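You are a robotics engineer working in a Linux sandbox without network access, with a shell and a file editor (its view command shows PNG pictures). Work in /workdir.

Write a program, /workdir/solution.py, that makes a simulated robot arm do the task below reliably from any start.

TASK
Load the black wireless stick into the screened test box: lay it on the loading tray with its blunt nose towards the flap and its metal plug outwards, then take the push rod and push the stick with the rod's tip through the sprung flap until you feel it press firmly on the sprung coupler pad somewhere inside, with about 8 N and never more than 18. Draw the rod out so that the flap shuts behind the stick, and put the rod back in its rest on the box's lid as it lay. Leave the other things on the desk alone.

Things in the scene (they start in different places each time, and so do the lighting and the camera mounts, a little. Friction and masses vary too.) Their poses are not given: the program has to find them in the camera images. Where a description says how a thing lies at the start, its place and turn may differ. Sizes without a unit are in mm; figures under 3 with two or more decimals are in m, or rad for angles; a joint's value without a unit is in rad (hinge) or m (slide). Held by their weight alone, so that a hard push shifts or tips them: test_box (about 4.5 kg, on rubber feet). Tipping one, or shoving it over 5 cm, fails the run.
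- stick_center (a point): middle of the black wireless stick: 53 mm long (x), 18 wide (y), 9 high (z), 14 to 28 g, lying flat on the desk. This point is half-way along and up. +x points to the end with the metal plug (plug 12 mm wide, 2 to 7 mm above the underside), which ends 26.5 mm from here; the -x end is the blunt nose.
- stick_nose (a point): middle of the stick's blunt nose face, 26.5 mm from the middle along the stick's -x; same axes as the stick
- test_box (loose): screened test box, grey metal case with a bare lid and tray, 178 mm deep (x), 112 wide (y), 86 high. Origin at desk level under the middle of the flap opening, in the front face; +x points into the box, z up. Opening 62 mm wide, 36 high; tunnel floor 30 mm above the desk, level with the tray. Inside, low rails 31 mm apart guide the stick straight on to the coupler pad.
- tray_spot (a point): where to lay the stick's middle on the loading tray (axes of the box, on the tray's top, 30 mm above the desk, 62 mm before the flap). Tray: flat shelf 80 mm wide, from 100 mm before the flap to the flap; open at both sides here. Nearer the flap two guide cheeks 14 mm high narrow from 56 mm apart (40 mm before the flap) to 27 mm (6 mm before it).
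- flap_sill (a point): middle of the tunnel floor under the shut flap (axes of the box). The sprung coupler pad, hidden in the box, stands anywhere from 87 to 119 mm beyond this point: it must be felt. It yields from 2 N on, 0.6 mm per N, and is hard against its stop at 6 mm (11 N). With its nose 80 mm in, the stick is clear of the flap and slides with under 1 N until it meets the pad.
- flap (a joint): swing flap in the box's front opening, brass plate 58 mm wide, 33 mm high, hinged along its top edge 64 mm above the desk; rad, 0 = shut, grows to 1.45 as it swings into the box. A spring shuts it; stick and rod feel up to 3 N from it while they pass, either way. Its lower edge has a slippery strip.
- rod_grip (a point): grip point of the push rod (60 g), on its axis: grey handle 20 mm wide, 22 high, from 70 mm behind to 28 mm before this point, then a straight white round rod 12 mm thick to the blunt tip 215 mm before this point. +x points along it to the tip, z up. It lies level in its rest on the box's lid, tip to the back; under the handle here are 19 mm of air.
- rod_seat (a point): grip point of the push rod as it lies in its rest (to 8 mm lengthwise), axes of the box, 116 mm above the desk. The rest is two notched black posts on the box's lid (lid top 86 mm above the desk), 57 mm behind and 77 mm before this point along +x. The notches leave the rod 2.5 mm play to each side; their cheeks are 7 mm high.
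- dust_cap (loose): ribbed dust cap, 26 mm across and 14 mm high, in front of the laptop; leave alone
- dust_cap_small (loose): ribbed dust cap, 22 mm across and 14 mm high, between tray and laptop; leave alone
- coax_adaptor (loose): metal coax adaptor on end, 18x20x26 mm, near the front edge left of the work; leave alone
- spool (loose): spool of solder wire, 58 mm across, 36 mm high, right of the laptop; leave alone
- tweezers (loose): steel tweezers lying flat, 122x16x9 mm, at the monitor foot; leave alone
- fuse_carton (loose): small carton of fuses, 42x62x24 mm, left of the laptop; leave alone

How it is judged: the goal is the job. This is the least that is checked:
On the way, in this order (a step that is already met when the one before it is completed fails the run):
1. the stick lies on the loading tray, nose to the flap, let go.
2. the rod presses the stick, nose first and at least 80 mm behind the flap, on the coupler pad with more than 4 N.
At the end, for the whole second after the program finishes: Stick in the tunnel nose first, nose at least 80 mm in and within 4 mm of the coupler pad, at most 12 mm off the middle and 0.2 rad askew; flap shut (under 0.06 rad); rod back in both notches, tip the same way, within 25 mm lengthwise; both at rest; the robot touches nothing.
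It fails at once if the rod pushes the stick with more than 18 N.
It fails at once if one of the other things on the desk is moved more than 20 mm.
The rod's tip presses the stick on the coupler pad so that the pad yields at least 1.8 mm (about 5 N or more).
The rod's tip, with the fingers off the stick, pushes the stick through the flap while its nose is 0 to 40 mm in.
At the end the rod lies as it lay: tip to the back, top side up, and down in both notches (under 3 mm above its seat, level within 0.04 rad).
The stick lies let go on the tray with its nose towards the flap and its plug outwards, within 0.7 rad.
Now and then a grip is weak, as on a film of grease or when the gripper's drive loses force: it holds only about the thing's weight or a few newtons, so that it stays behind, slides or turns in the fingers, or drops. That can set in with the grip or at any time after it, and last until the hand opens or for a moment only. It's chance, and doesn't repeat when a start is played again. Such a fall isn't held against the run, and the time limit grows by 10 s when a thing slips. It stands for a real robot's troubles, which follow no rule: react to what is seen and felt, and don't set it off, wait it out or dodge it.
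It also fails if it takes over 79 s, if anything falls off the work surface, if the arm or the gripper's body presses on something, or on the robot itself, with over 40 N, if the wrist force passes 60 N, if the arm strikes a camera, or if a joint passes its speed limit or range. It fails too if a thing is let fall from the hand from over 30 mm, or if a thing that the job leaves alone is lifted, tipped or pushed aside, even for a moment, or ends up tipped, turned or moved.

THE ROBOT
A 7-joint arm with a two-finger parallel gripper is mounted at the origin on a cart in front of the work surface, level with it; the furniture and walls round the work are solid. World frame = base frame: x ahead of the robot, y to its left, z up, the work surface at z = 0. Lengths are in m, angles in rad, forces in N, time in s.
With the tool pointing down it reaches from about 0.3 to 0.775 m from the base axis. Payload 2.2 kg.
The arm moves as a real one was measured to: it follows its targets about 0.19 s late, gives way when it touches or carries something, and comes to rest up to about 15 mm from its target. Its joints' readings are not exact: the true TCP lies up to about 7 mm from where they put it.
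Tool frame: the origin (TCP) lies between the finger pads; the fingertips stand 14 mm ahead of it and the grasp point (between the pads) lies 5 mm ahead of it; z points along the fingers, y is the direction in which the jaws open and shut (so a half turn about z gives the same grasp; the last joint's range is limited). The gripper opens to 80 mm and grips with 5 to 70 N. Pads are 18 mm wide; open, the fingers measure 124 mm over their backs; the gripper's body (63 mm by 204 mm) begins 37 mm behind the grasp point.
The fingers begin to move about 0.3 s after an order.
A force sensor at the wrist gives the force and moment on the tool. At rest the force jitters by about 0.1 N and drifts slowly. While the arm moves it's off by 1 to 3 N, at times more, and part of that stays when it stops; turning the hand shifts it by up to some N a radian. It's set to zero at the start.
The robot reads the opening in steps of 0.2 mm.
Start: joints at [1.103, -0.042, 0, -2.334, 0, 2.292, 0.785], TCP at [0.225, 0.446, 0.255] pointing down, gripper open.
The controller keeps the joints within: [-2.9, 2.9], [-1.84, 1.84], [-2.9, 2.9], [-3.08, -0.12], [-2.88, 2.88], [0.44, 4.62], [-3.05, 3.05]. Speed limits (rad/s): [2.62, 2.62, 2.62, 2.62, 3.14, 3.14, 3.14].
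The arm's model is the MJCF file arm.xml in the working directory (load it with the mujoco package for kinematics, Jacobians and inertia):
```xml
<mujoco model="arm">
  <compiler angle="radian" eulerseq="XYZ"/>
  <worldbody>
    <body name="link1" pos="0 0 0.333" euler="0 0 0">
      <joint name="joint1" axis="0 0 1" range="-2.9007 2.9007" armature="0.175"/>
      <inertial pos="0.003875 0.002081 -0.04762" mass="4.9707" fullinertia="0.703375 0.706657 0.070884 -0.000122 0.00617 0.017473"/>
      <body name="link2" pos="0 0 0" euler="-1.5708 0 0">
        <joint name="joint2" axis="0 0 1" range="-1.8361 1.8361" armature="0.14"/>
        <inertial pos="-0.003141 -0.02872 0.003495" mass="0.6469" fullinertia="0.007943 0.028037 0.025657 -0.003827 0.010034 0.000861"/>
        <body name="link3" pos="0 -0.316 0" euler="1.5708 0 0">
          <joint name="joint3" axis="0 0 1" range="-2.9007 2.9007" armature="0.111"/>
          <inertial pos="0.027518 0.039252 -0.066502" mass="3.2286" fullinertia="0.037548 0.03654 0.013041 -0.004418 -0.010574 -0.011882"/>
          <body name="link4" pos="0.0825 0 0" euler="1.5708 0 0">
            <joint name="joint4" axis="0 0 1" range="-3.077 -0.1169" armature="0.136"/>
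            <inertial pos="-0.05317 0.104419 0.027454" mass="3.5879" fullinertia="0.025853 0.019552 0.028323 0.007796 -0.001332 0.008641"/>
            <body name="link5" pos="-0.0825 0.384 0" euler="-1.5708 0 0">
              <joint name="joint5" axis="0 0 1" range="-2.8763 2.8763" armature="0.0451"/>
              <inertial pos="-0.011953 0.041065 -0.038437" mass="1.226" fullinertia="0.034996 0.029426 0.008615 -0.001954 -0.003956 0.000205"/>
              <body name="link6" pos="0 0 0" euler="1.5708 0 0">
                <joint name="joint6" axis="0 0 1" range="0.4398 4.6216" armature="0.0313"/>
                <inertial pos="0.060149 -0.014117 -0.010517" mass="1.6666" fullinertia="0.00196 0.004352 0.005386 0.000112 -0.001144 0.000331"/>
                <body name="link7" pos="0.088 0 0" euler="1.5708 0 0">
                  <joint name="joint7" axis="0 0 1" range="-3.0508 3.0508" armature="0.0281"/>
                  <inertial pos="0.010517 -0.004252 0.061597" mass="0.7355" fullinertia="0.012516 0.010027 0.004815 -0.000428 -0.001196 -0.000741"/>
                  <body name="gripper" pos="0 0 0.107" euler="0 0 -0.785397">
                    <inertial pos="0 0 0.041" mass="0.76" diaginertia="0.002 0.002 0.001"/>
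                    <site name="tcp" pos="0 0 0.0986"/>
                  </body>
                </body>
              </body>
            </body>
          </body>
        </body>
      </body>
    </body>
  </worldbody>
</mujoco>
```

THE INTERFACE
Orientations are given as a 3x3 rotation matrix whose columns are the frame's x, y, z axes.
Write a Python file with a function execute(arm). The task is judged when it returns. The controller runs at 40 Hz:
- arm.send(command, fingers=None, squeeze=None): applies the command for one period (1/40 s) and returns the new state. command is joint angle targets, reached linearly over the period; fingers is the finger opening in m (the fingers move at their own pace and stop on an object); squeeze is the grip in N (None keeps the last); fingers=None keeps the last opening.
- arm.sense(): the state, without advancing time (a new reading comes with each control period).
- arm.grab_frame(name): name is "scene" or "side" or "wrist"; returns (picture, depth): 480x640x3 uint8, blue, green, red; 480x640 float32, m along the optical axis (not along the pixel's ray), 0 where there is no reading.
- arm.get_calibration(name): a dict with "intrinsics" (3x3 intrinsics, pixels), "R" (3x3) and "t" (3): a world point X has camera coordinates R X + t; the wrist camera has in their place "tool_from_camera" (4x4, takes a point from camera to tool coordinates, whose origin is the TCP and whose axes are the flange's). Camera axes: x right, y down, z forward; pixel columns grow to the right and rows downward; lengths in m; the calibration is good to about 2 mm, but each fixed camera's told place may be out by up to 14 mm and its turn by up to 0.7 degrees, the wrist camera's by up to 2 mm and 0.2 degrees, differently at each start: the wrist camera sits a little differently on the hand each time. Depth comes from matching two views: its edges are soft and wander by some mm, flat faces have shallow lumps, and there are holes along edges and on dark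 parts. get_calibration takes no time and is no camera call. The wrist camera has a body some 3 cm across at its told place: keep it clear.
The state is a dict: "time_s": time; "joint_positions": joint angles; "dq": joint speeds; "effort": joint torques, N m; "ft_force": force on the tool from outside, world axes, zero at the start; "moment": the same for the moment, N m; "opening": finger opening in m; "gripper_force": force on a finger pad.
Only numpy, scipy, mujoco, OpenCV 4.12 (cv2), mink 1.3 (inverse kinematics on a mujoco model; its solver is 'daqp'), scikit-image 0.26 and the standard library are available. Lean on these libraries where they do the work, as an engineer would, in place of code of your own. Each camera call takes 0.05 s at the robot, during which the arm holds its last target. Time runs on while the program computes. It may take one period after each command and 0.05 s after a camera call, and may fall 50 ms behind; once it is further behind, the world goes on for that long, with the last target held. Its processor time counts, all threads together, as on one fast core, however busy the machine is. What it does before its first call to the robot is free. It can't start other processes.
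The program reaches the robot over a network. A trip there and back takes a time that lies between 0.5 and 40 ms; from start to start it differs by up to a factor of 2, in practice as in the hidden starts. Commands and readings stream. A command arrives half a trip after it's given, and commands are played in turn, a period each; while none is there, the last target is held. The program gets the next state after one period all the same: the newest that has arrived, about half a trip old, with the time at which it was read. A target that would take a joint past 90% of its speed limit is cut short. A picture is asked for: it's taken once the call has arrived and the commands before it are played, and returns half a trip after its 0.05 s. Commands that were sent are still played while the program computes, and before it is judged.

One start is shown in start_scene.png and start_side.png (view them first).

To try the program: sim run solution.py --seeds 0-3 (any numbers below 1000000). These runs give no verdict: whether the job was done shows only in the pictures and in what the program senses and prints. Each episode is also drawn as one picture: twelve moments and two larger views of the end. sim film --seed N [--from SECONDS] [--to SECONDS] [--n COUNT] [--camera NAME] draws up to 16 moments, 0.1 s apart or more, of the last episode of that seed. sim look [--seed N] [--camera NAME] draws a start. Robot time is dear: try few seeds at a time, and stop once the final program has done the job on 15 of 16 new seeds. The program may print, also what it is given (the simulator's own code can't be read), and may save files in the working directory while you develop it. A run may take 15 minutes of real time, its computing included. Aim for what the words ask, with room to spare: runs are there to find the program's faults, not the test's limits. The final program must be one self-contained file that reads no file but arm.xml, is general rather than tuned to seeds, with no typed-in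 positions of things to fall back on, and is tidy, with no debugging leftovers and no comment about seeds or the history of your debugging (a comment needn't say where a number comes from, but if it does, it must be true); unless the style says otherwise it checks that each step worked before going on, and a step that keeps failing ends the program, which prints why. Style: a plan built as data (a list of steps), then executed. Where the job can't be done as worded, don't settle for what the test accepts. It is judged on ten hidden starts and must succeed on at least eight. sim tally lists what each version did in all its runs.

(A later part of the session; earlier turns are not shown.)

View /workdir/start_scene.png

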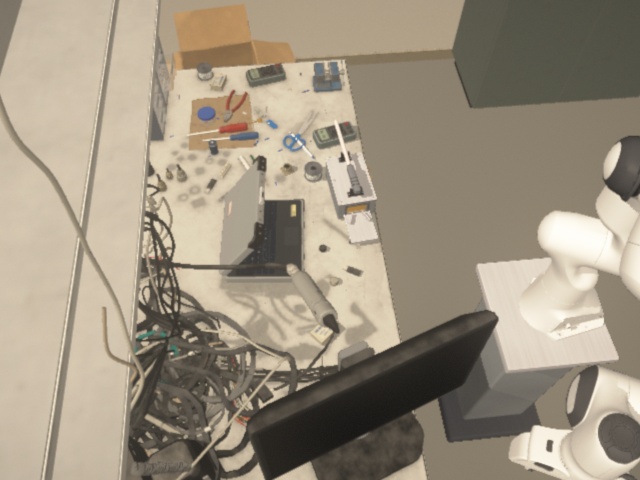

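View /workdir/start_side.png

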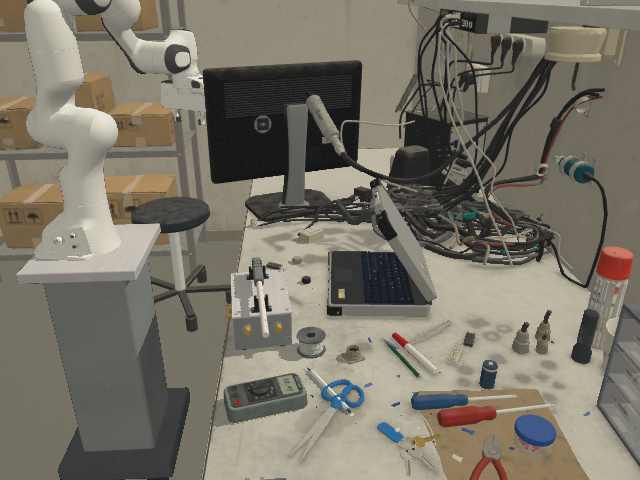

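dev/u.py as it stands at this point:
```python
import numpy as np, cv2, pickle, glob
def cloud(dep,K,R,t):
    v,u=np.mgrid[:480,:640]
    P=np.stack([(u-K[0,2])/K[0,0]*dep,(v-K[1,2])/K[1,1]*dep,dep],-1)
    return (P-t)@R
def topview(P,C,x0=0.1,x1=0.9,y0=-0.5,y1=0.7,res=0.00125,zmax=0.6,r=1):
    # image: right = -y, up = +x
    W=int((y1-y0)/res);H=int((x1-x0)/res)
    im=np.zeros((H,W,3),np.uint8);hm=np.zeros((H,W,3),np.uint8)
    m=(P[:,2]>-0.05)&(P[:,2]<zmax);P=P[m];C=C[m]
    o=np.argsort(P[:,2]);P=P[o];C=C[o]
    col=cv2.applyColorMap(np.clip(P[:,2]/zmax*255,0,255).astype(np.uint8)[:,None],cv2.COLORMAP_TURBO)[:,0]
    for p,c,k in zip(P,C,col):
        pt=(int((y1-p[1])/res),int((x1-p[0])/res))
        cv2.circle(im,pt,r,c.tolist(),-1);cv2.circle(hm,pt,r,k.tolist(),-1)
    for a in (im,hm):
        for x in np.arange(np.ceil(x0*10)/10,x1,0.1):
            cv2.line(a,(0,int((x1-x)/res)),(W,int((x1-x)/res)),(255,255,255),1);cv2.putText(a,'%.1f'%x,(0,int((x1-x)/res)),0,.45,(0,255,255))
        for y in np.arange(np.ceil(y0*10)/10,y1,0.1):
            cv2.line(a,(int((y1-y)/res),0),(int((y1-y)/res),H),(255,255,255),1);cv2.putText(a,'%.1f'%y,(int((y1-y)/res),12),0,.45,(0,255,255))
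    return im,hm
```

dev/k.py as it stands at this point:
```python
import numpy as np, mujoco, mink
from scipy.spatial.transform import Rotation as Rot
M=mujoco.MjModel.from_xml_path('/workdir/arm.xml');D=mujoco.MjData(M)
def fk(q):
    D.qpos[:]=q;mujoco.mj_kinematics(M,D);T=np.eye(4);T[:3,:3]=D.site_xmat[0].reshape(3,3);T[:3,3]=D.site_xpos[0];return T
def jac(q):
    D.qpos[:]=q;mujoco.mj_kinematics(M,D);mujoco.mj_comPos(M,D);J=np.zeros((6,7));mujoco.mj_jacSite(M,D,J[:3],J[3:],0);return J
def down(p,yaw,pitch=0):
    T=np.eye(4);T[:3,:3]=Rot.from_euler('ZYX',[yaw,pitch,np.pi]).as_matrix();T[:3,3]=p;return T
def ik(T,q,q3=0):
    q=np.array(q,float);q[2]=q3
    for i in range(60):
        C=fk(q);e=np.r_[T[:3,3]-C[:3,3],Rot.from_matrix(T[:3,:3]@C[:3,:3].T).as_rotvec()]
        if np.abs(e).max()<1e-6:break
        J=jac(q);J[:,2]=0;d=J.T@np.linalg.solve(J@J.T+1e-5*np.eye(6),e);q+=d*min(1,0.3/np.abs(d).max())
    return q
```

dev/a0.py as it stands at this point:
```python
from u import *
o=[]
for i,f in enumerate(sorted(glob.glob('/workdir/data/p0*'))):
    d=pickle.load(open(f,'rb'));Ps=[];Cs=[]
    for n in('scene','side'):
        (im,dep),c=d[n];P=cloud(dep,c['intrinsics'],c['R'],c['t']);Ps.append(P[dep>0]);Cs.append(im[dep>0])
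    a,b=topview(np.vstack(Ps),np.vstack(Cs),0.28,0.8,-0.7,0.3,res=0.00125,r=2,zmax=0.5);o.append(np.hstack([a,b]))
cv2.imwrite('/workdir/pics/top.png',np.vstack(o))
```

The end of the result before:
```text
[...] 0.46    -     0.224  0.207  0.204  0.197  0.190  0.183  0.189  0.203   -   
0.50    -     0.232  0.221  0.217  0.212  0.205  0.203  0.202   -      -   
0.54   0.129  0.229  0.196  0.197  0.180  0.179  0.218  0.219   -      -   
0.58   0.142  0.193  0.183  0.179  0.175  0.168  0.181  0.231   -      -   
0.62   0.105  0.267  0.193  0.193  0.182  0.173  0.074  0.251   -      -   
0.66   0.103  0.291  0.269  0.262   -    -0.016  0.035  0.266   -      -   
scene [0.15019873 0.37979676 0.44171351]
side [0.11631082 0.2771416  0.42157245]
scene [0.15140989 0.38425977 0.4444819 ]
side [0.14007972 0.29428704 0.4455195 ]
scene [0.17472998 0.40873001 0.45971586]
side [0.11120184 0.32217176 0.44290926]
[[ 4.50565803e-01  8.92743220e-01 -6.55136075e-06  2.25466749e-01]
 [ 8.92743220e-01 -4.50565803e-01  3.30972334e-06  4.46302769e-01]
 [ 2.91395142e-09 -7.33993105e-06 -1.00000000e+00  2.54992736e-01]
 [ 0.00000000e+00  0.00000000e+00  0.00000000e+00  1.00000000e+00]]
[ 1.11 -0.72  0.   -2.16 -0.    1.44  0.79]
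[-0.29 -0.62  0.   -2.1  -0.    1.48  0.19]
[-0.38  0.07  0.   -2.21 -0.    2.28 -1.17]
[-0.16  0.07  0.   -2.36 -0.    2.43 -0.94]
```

```bash
cd /workdir; cat > dev/p1.py <<'E'
import numpy as np, pickle, time, os, sys
exec(open('/workdir/dev/k.py').read())
def execute(arm):
    d={'fr':[],'log':[]}
    for n in ("scene","side","wrist"):
        d[n]=(arm.grab_frame(n),arm.get_calibration(n))
    st={'q':arm.sense()['joint_positions'].copy()}
    def send(q):
        s=arm.send(q);st['q']=q.copy();d['log'].append((q.copy(),s));return s
    def mj(q,T):
        a=st['q'];n=int(T*40)
        for i in range(1,n+1):
            u=i/n;send(a+(q-a)*(10*u**3-15*u**4+6*u**5))
    def hold(T):
        for i in range(int(T*40)):send(st['q'])
    def snap():
        f=arm.grab_frame('wrist');d['fr'].append((f,send(st['q'])))
    def go(T,t,q3=0):
        mj(ik(T,st['q'],q3),t)
    go(down([0.14,0.28,0.55],1.1),1.6)
    go(down([0.33,-0.15,0.55],1.0),2)
    go(down([0.5,-0.15,0.30],1.57),1.8);hold(0.8);snap()
    go(down([0.5,-0.02,0.18],1.57),1.5);hold(0.8);snap()
    go(down([0.5,-0.22,0.2],1.57),1.5);hold(0.8);snap()
    go(down([0.5,-0.34,0.2],1.57),1.5);hold(0.8);snap()
    go(down([0.5,-0.30,0.2],-1.57),3);hold(0.8);snap()
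    go(down([0.5,-0.05,0.2],-1.57),1.5);hold(0.8);snap()
    # slow ramps
    for a,b in (([0.5,-0.05,0.2],[0.5,-0.11,0.2]),([0.5,-0.11,0.2],[0.5,-0.11,0.16])):
        for i in range(120):
            send(ik(down(np.array(a)+(np.array(b)-a)*i/119,-1.57),st['q']))
        hold(0.8)
    k=len([f for f in os.listdir('/workdir/data') if f.startswith('p1')])
    pickle.dump(d,open('/workdir/data/p1_%d_%d.pkl'%(k,os.getpid()),'wb'))
E
sim run dev/p1.py --seeds 0-1; ls data pics
```

```text
seed 0: ran (28.86 s)
  peaks (forces smoothed over 0.04 s; joint_speed as a share of its limit): {'wrist_N': 1.39, 'joint_speed': 0.63}
seed 1: ran (28.89 s, 0.07 s of it while the program computed)
  peaks (forces smoothed over 0.04 s; joint_speed as a share of its limit): {'wrist_N': 1.39, 'joint_speed': 0.63}
seed 0 drawn, picture: /workdir/pics/film_6_0.png
seed 1 drawn, picture: /workdir/pics/film_6_1.png
2 run
data:
p0_0_959.pkl
p0_1_957.pkl
p0_2_956.pkl
p0_3_955.pkl
p1_0_1202.pkl
p1_1_1201.pkl

pics:
film_6_0.png
film_6_1.png
look_1.png
look_10.png
look_11.png
look_12.png
look_13.png
look_14.png
look_15.png
look_2.png
look_3.png
look_4.png
look_5.png
look_6.png
look_7.png
look_8.png
look_9.png
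m.png
top.png
top0.png
top1.png
top2.png
top3.png
```

View /workdir/pics/film_6_0.png

```bash
cd /workdir/dev; cat > a2.py <<'E'
from u import *
from k import *
for i,f in enumerate(sorted(glob.glob('/workdir/data/p1*'))):
    d=pickle.load(open(f,'rb'))
    ims=[fr[0][0] for fr in d['fr']];ds=[]
    c=d['wrist'][1]
    for (im,dep),s in d['fr']:
        T=fk(s['joint_positions'])@c['tool_from_camera'];Ti=np.linalg.inv(T)
        P=cloud(dep,c['intrinsics'],Ti[:3,:3],Ti[:3,3])
        h=cv2.applyColorMap(np.clip((P[...,2]+0.02)/0.16*255,0,255).astype(np.uint8),cv2.COLORMAP_TURBO);h[dep==0]=0;ds.append(h)
        m=(abs(P[...,2])<0.015)&(dep>0);Q=P[m]
        for _ in range(4):
            A=np.c_[Q[:,:2]-[.5,T[1,3]],np.ones(len(Q))];w=np.linalg.lstsq(A,Q[:,2],rcond=None)[0];r=Q[:,2]-A@w;Q=Q[abs(r)<2*r.std()]
        print(w.round(4),r.std().round(4),dep[dep>0].min())
    cv2.imwrite('../pics/w%d.png'%i,np.vstack([np.hstack(ims[:3]),np.hstack(ds[:3]),np.hstack(ims[3:]),np.hstack(ds[3:])]))
E
python a2.py
```

View /workdir/pics/w0.png

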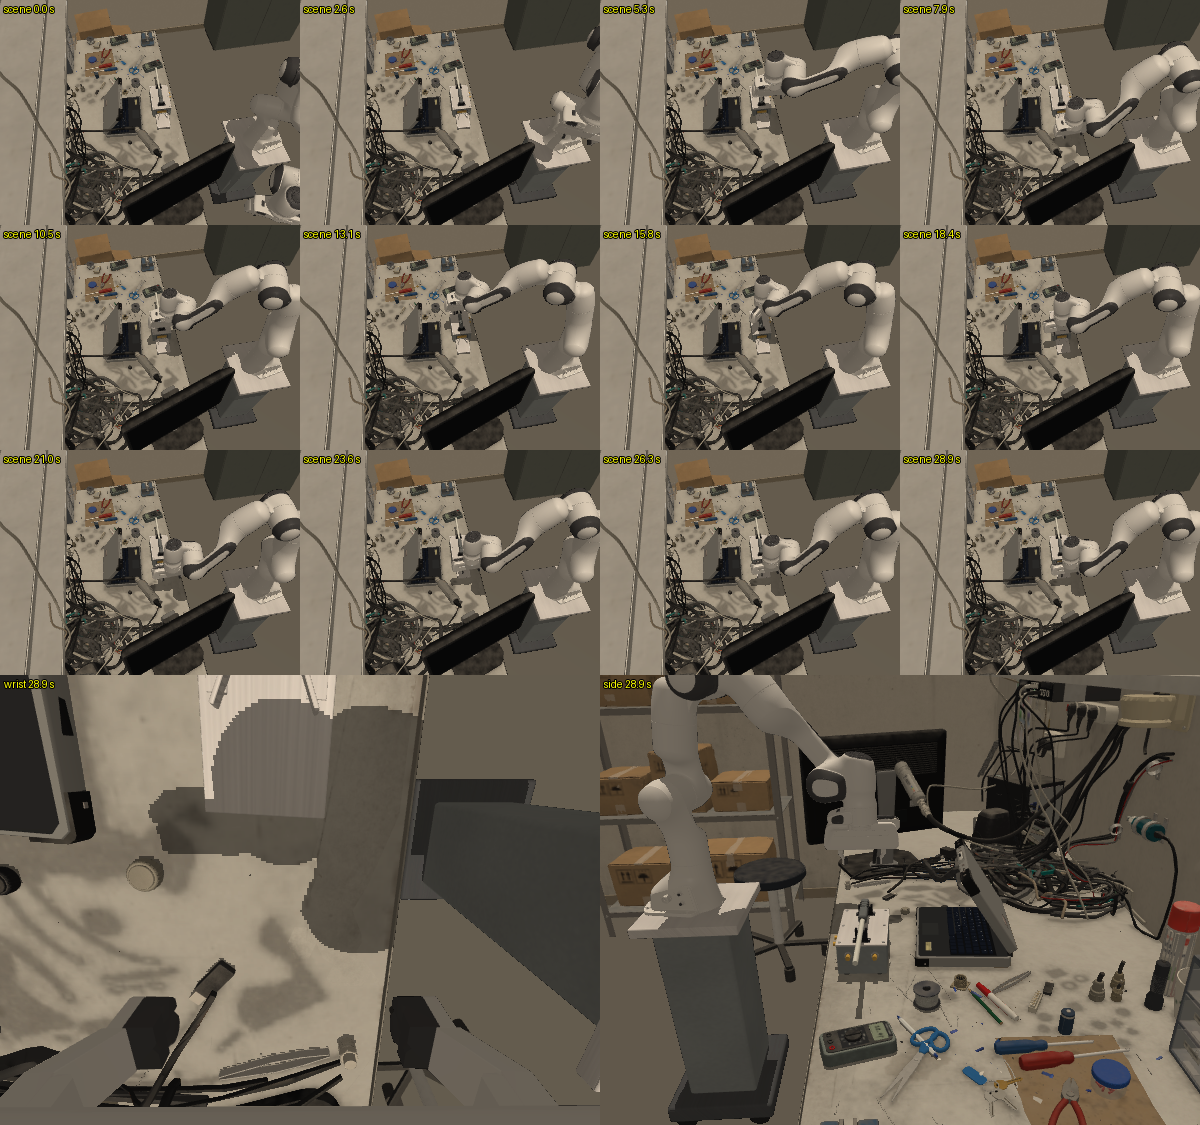

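```text
[-0.0067 -0.0148 -0.0016] 0.0008 0.057813857
[-0.0028 -0.0122 -0.0009] 0.0006 0.05788528
[-0.007  -0.0124 -0.0009] 0.0007 0.057784397
[-0.0101 -0.013  -0.0008] 0.0007 0.057731345
[-0.0049 -0.0129  0.0012] 0.0007 0.057528038
[ 0.0011 -0.0124  0.0011] 0.0007 0.057691276
[-0.0046 -0.0149  0.0013] 0.0008 0.05698872
[-0.0007 -0.0124  0.001 ] 0.0006 0.056673832
[-0.0051 -0.0128  0.0011] 0.0007 0.0570602
[-0.0083 -0.0133  0.0012] 0.0007 0.0568202
[-0.0072 -0.0132  0.0033] 0.0006 0.0570655
[-0.001  -0.0123  0.003 ] 0.0007 0.056638345
```

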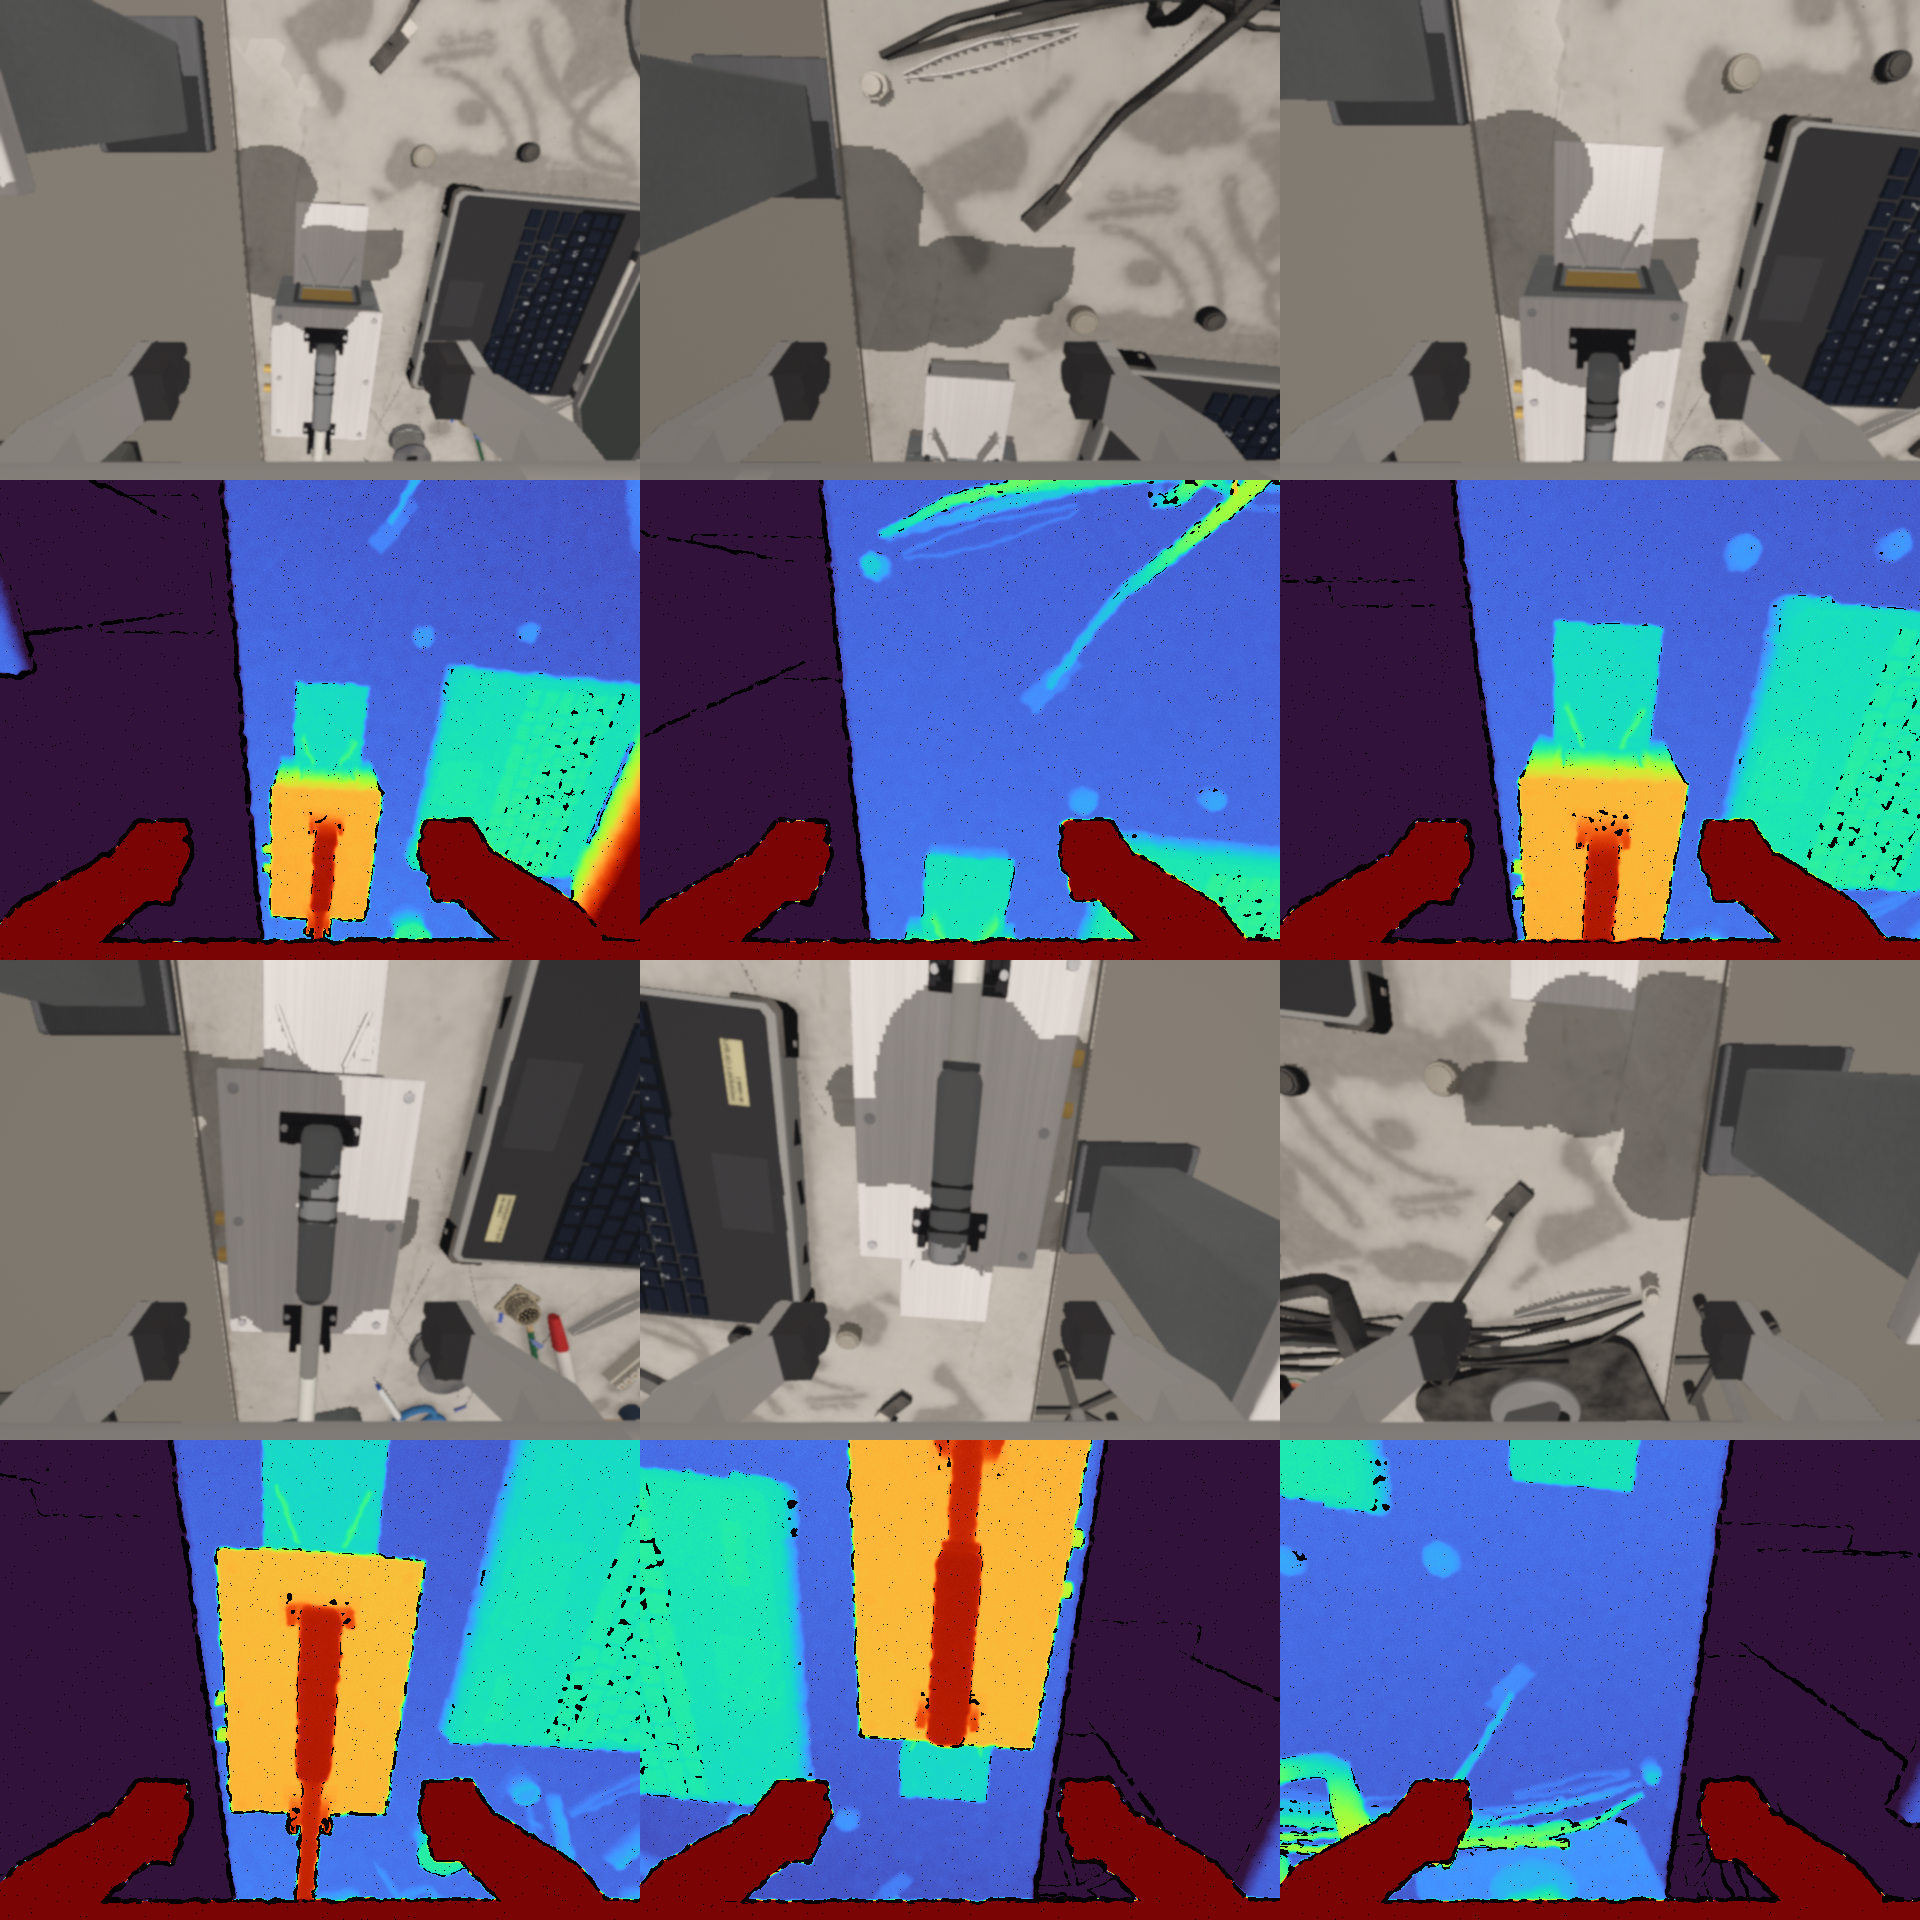

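```bash
cd /workdir/dev; cat >> u.py <<'E'
def plot(panels,fn,W=1600,H=200):
    out=[]
    cols=[(0,0,255),(0,160,0),(255,0,0),(0,160,200),(200,0,200),(160,160,0),(0,0,0)]
    for name,t,Y in panels:
        Y=np.asarray(Y,float).reshape(len(t),-1);t=np.asarray(t);im=np.full((H,W,3),255,np.uint8);lo,hi=np.nanmin(Y),np.nanmax(Y)+1e-9
        X=lambda a:((a-t[0])/(t[-1]-t[0])*(W-70)+60);V=lambda y:H-15-(y-lo)/(hi-lo)*(H-30)
        st=10**np.floor(np.log10((hi-lo)/2));st*=1 if (hi-lo)/st<8 else 2
        for y in np.arange(np.ceil(lo/st)*st,hi,st):
            cv2.line(im,(60,int(V(y))),(W,int(V(y))),(220,220,220));cv2.putText(im,'%.4g'%round(y,6),(0,int(V(y))+4),0,.4,(0,0,0))
        for a in np.arange(np.ceil(t[0]),t[-1],1 if t[-1]-t[0]<40 else 2):
            cv2.line(im,(int(X(a)),0),(int(X(a)),H),(220,220,220));cv2.putText(im,'%d'%a,(int(X(a)),H-2),0,.4,(0,0,0))
        for j in range(Y.shape[1]):cv2.polylines(im,[np.c_[X(t),V(Y[:,j])].astype(np.int32)],False,cols[j%7])
        cv2.putText(im,name,(70,12),0,.5,(0,0,0));out.append(im)
    cv2.imwrite(fn,np.vstack(out))
E
cat > a3.py <<'E'
from u import *
from k import *
d=pickle.load(open(sorted(glob.glob('/workdir/data/p1*'))[0],'rb'))
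qc=np.array([l[0] for l in d['log']]);S=[l[1] for l in d['log']];t=np.array([s['time_s'] for s in S]);q=np.array([s['joint_positions'] for s in S]);dq=np.array([s['dq'] for s in S])
F=np.array([s['ft_force'] for s in S]);Mo=np.array([s['moment'] for s in S]);E=np.array([s['effort'] for s in S])
pc=np.array([fk(a)[:3,3] for a in qc]);p=np.array([fk(a)[:3,3] for a in q])
G=[]
for a in q:
    D.qpos[:]=a;D.qvel[:]=0;mujoco.mj_forward(M,D);G.append(D.qfrc_bias.copy())
e=qc-q-0.19*dq
plot([('dq',t,dq),('qerr-lag 1-4',t,np.clip(e[:,:4],-.04,.04)),('qerr-lag 5-7',t,np.clip(e[:,4:],-.1,.1)),('perr mm',t,np.clip((pc-p)*1e3,-20,20)),('F',t,F),('M',t,Mo),('eff-g',t,np.clip(E-G,-3,3))],'../pics/pl.png')
m=t>21
plot([('q%d'%j,t[m],np.c_[qc[m,j],q[m,j]]) for j in range(7)],'../pics/pl2.png',H=160)
o=[]
for f in sorted(glob.glob('/workdir/data/p1*')):
    d=pickle.load(open(f,'rb'));o.append(np.hstack([d['fr'][i][0][0] for i in (1,3,5)]))
cv2.imwrite('../pics/m.png',np.vstack(o))
E
python a3.py
```

View /workdir/pics/pl.png

View /workdir/pics/pl2.png

View /workdir/pics/m.png

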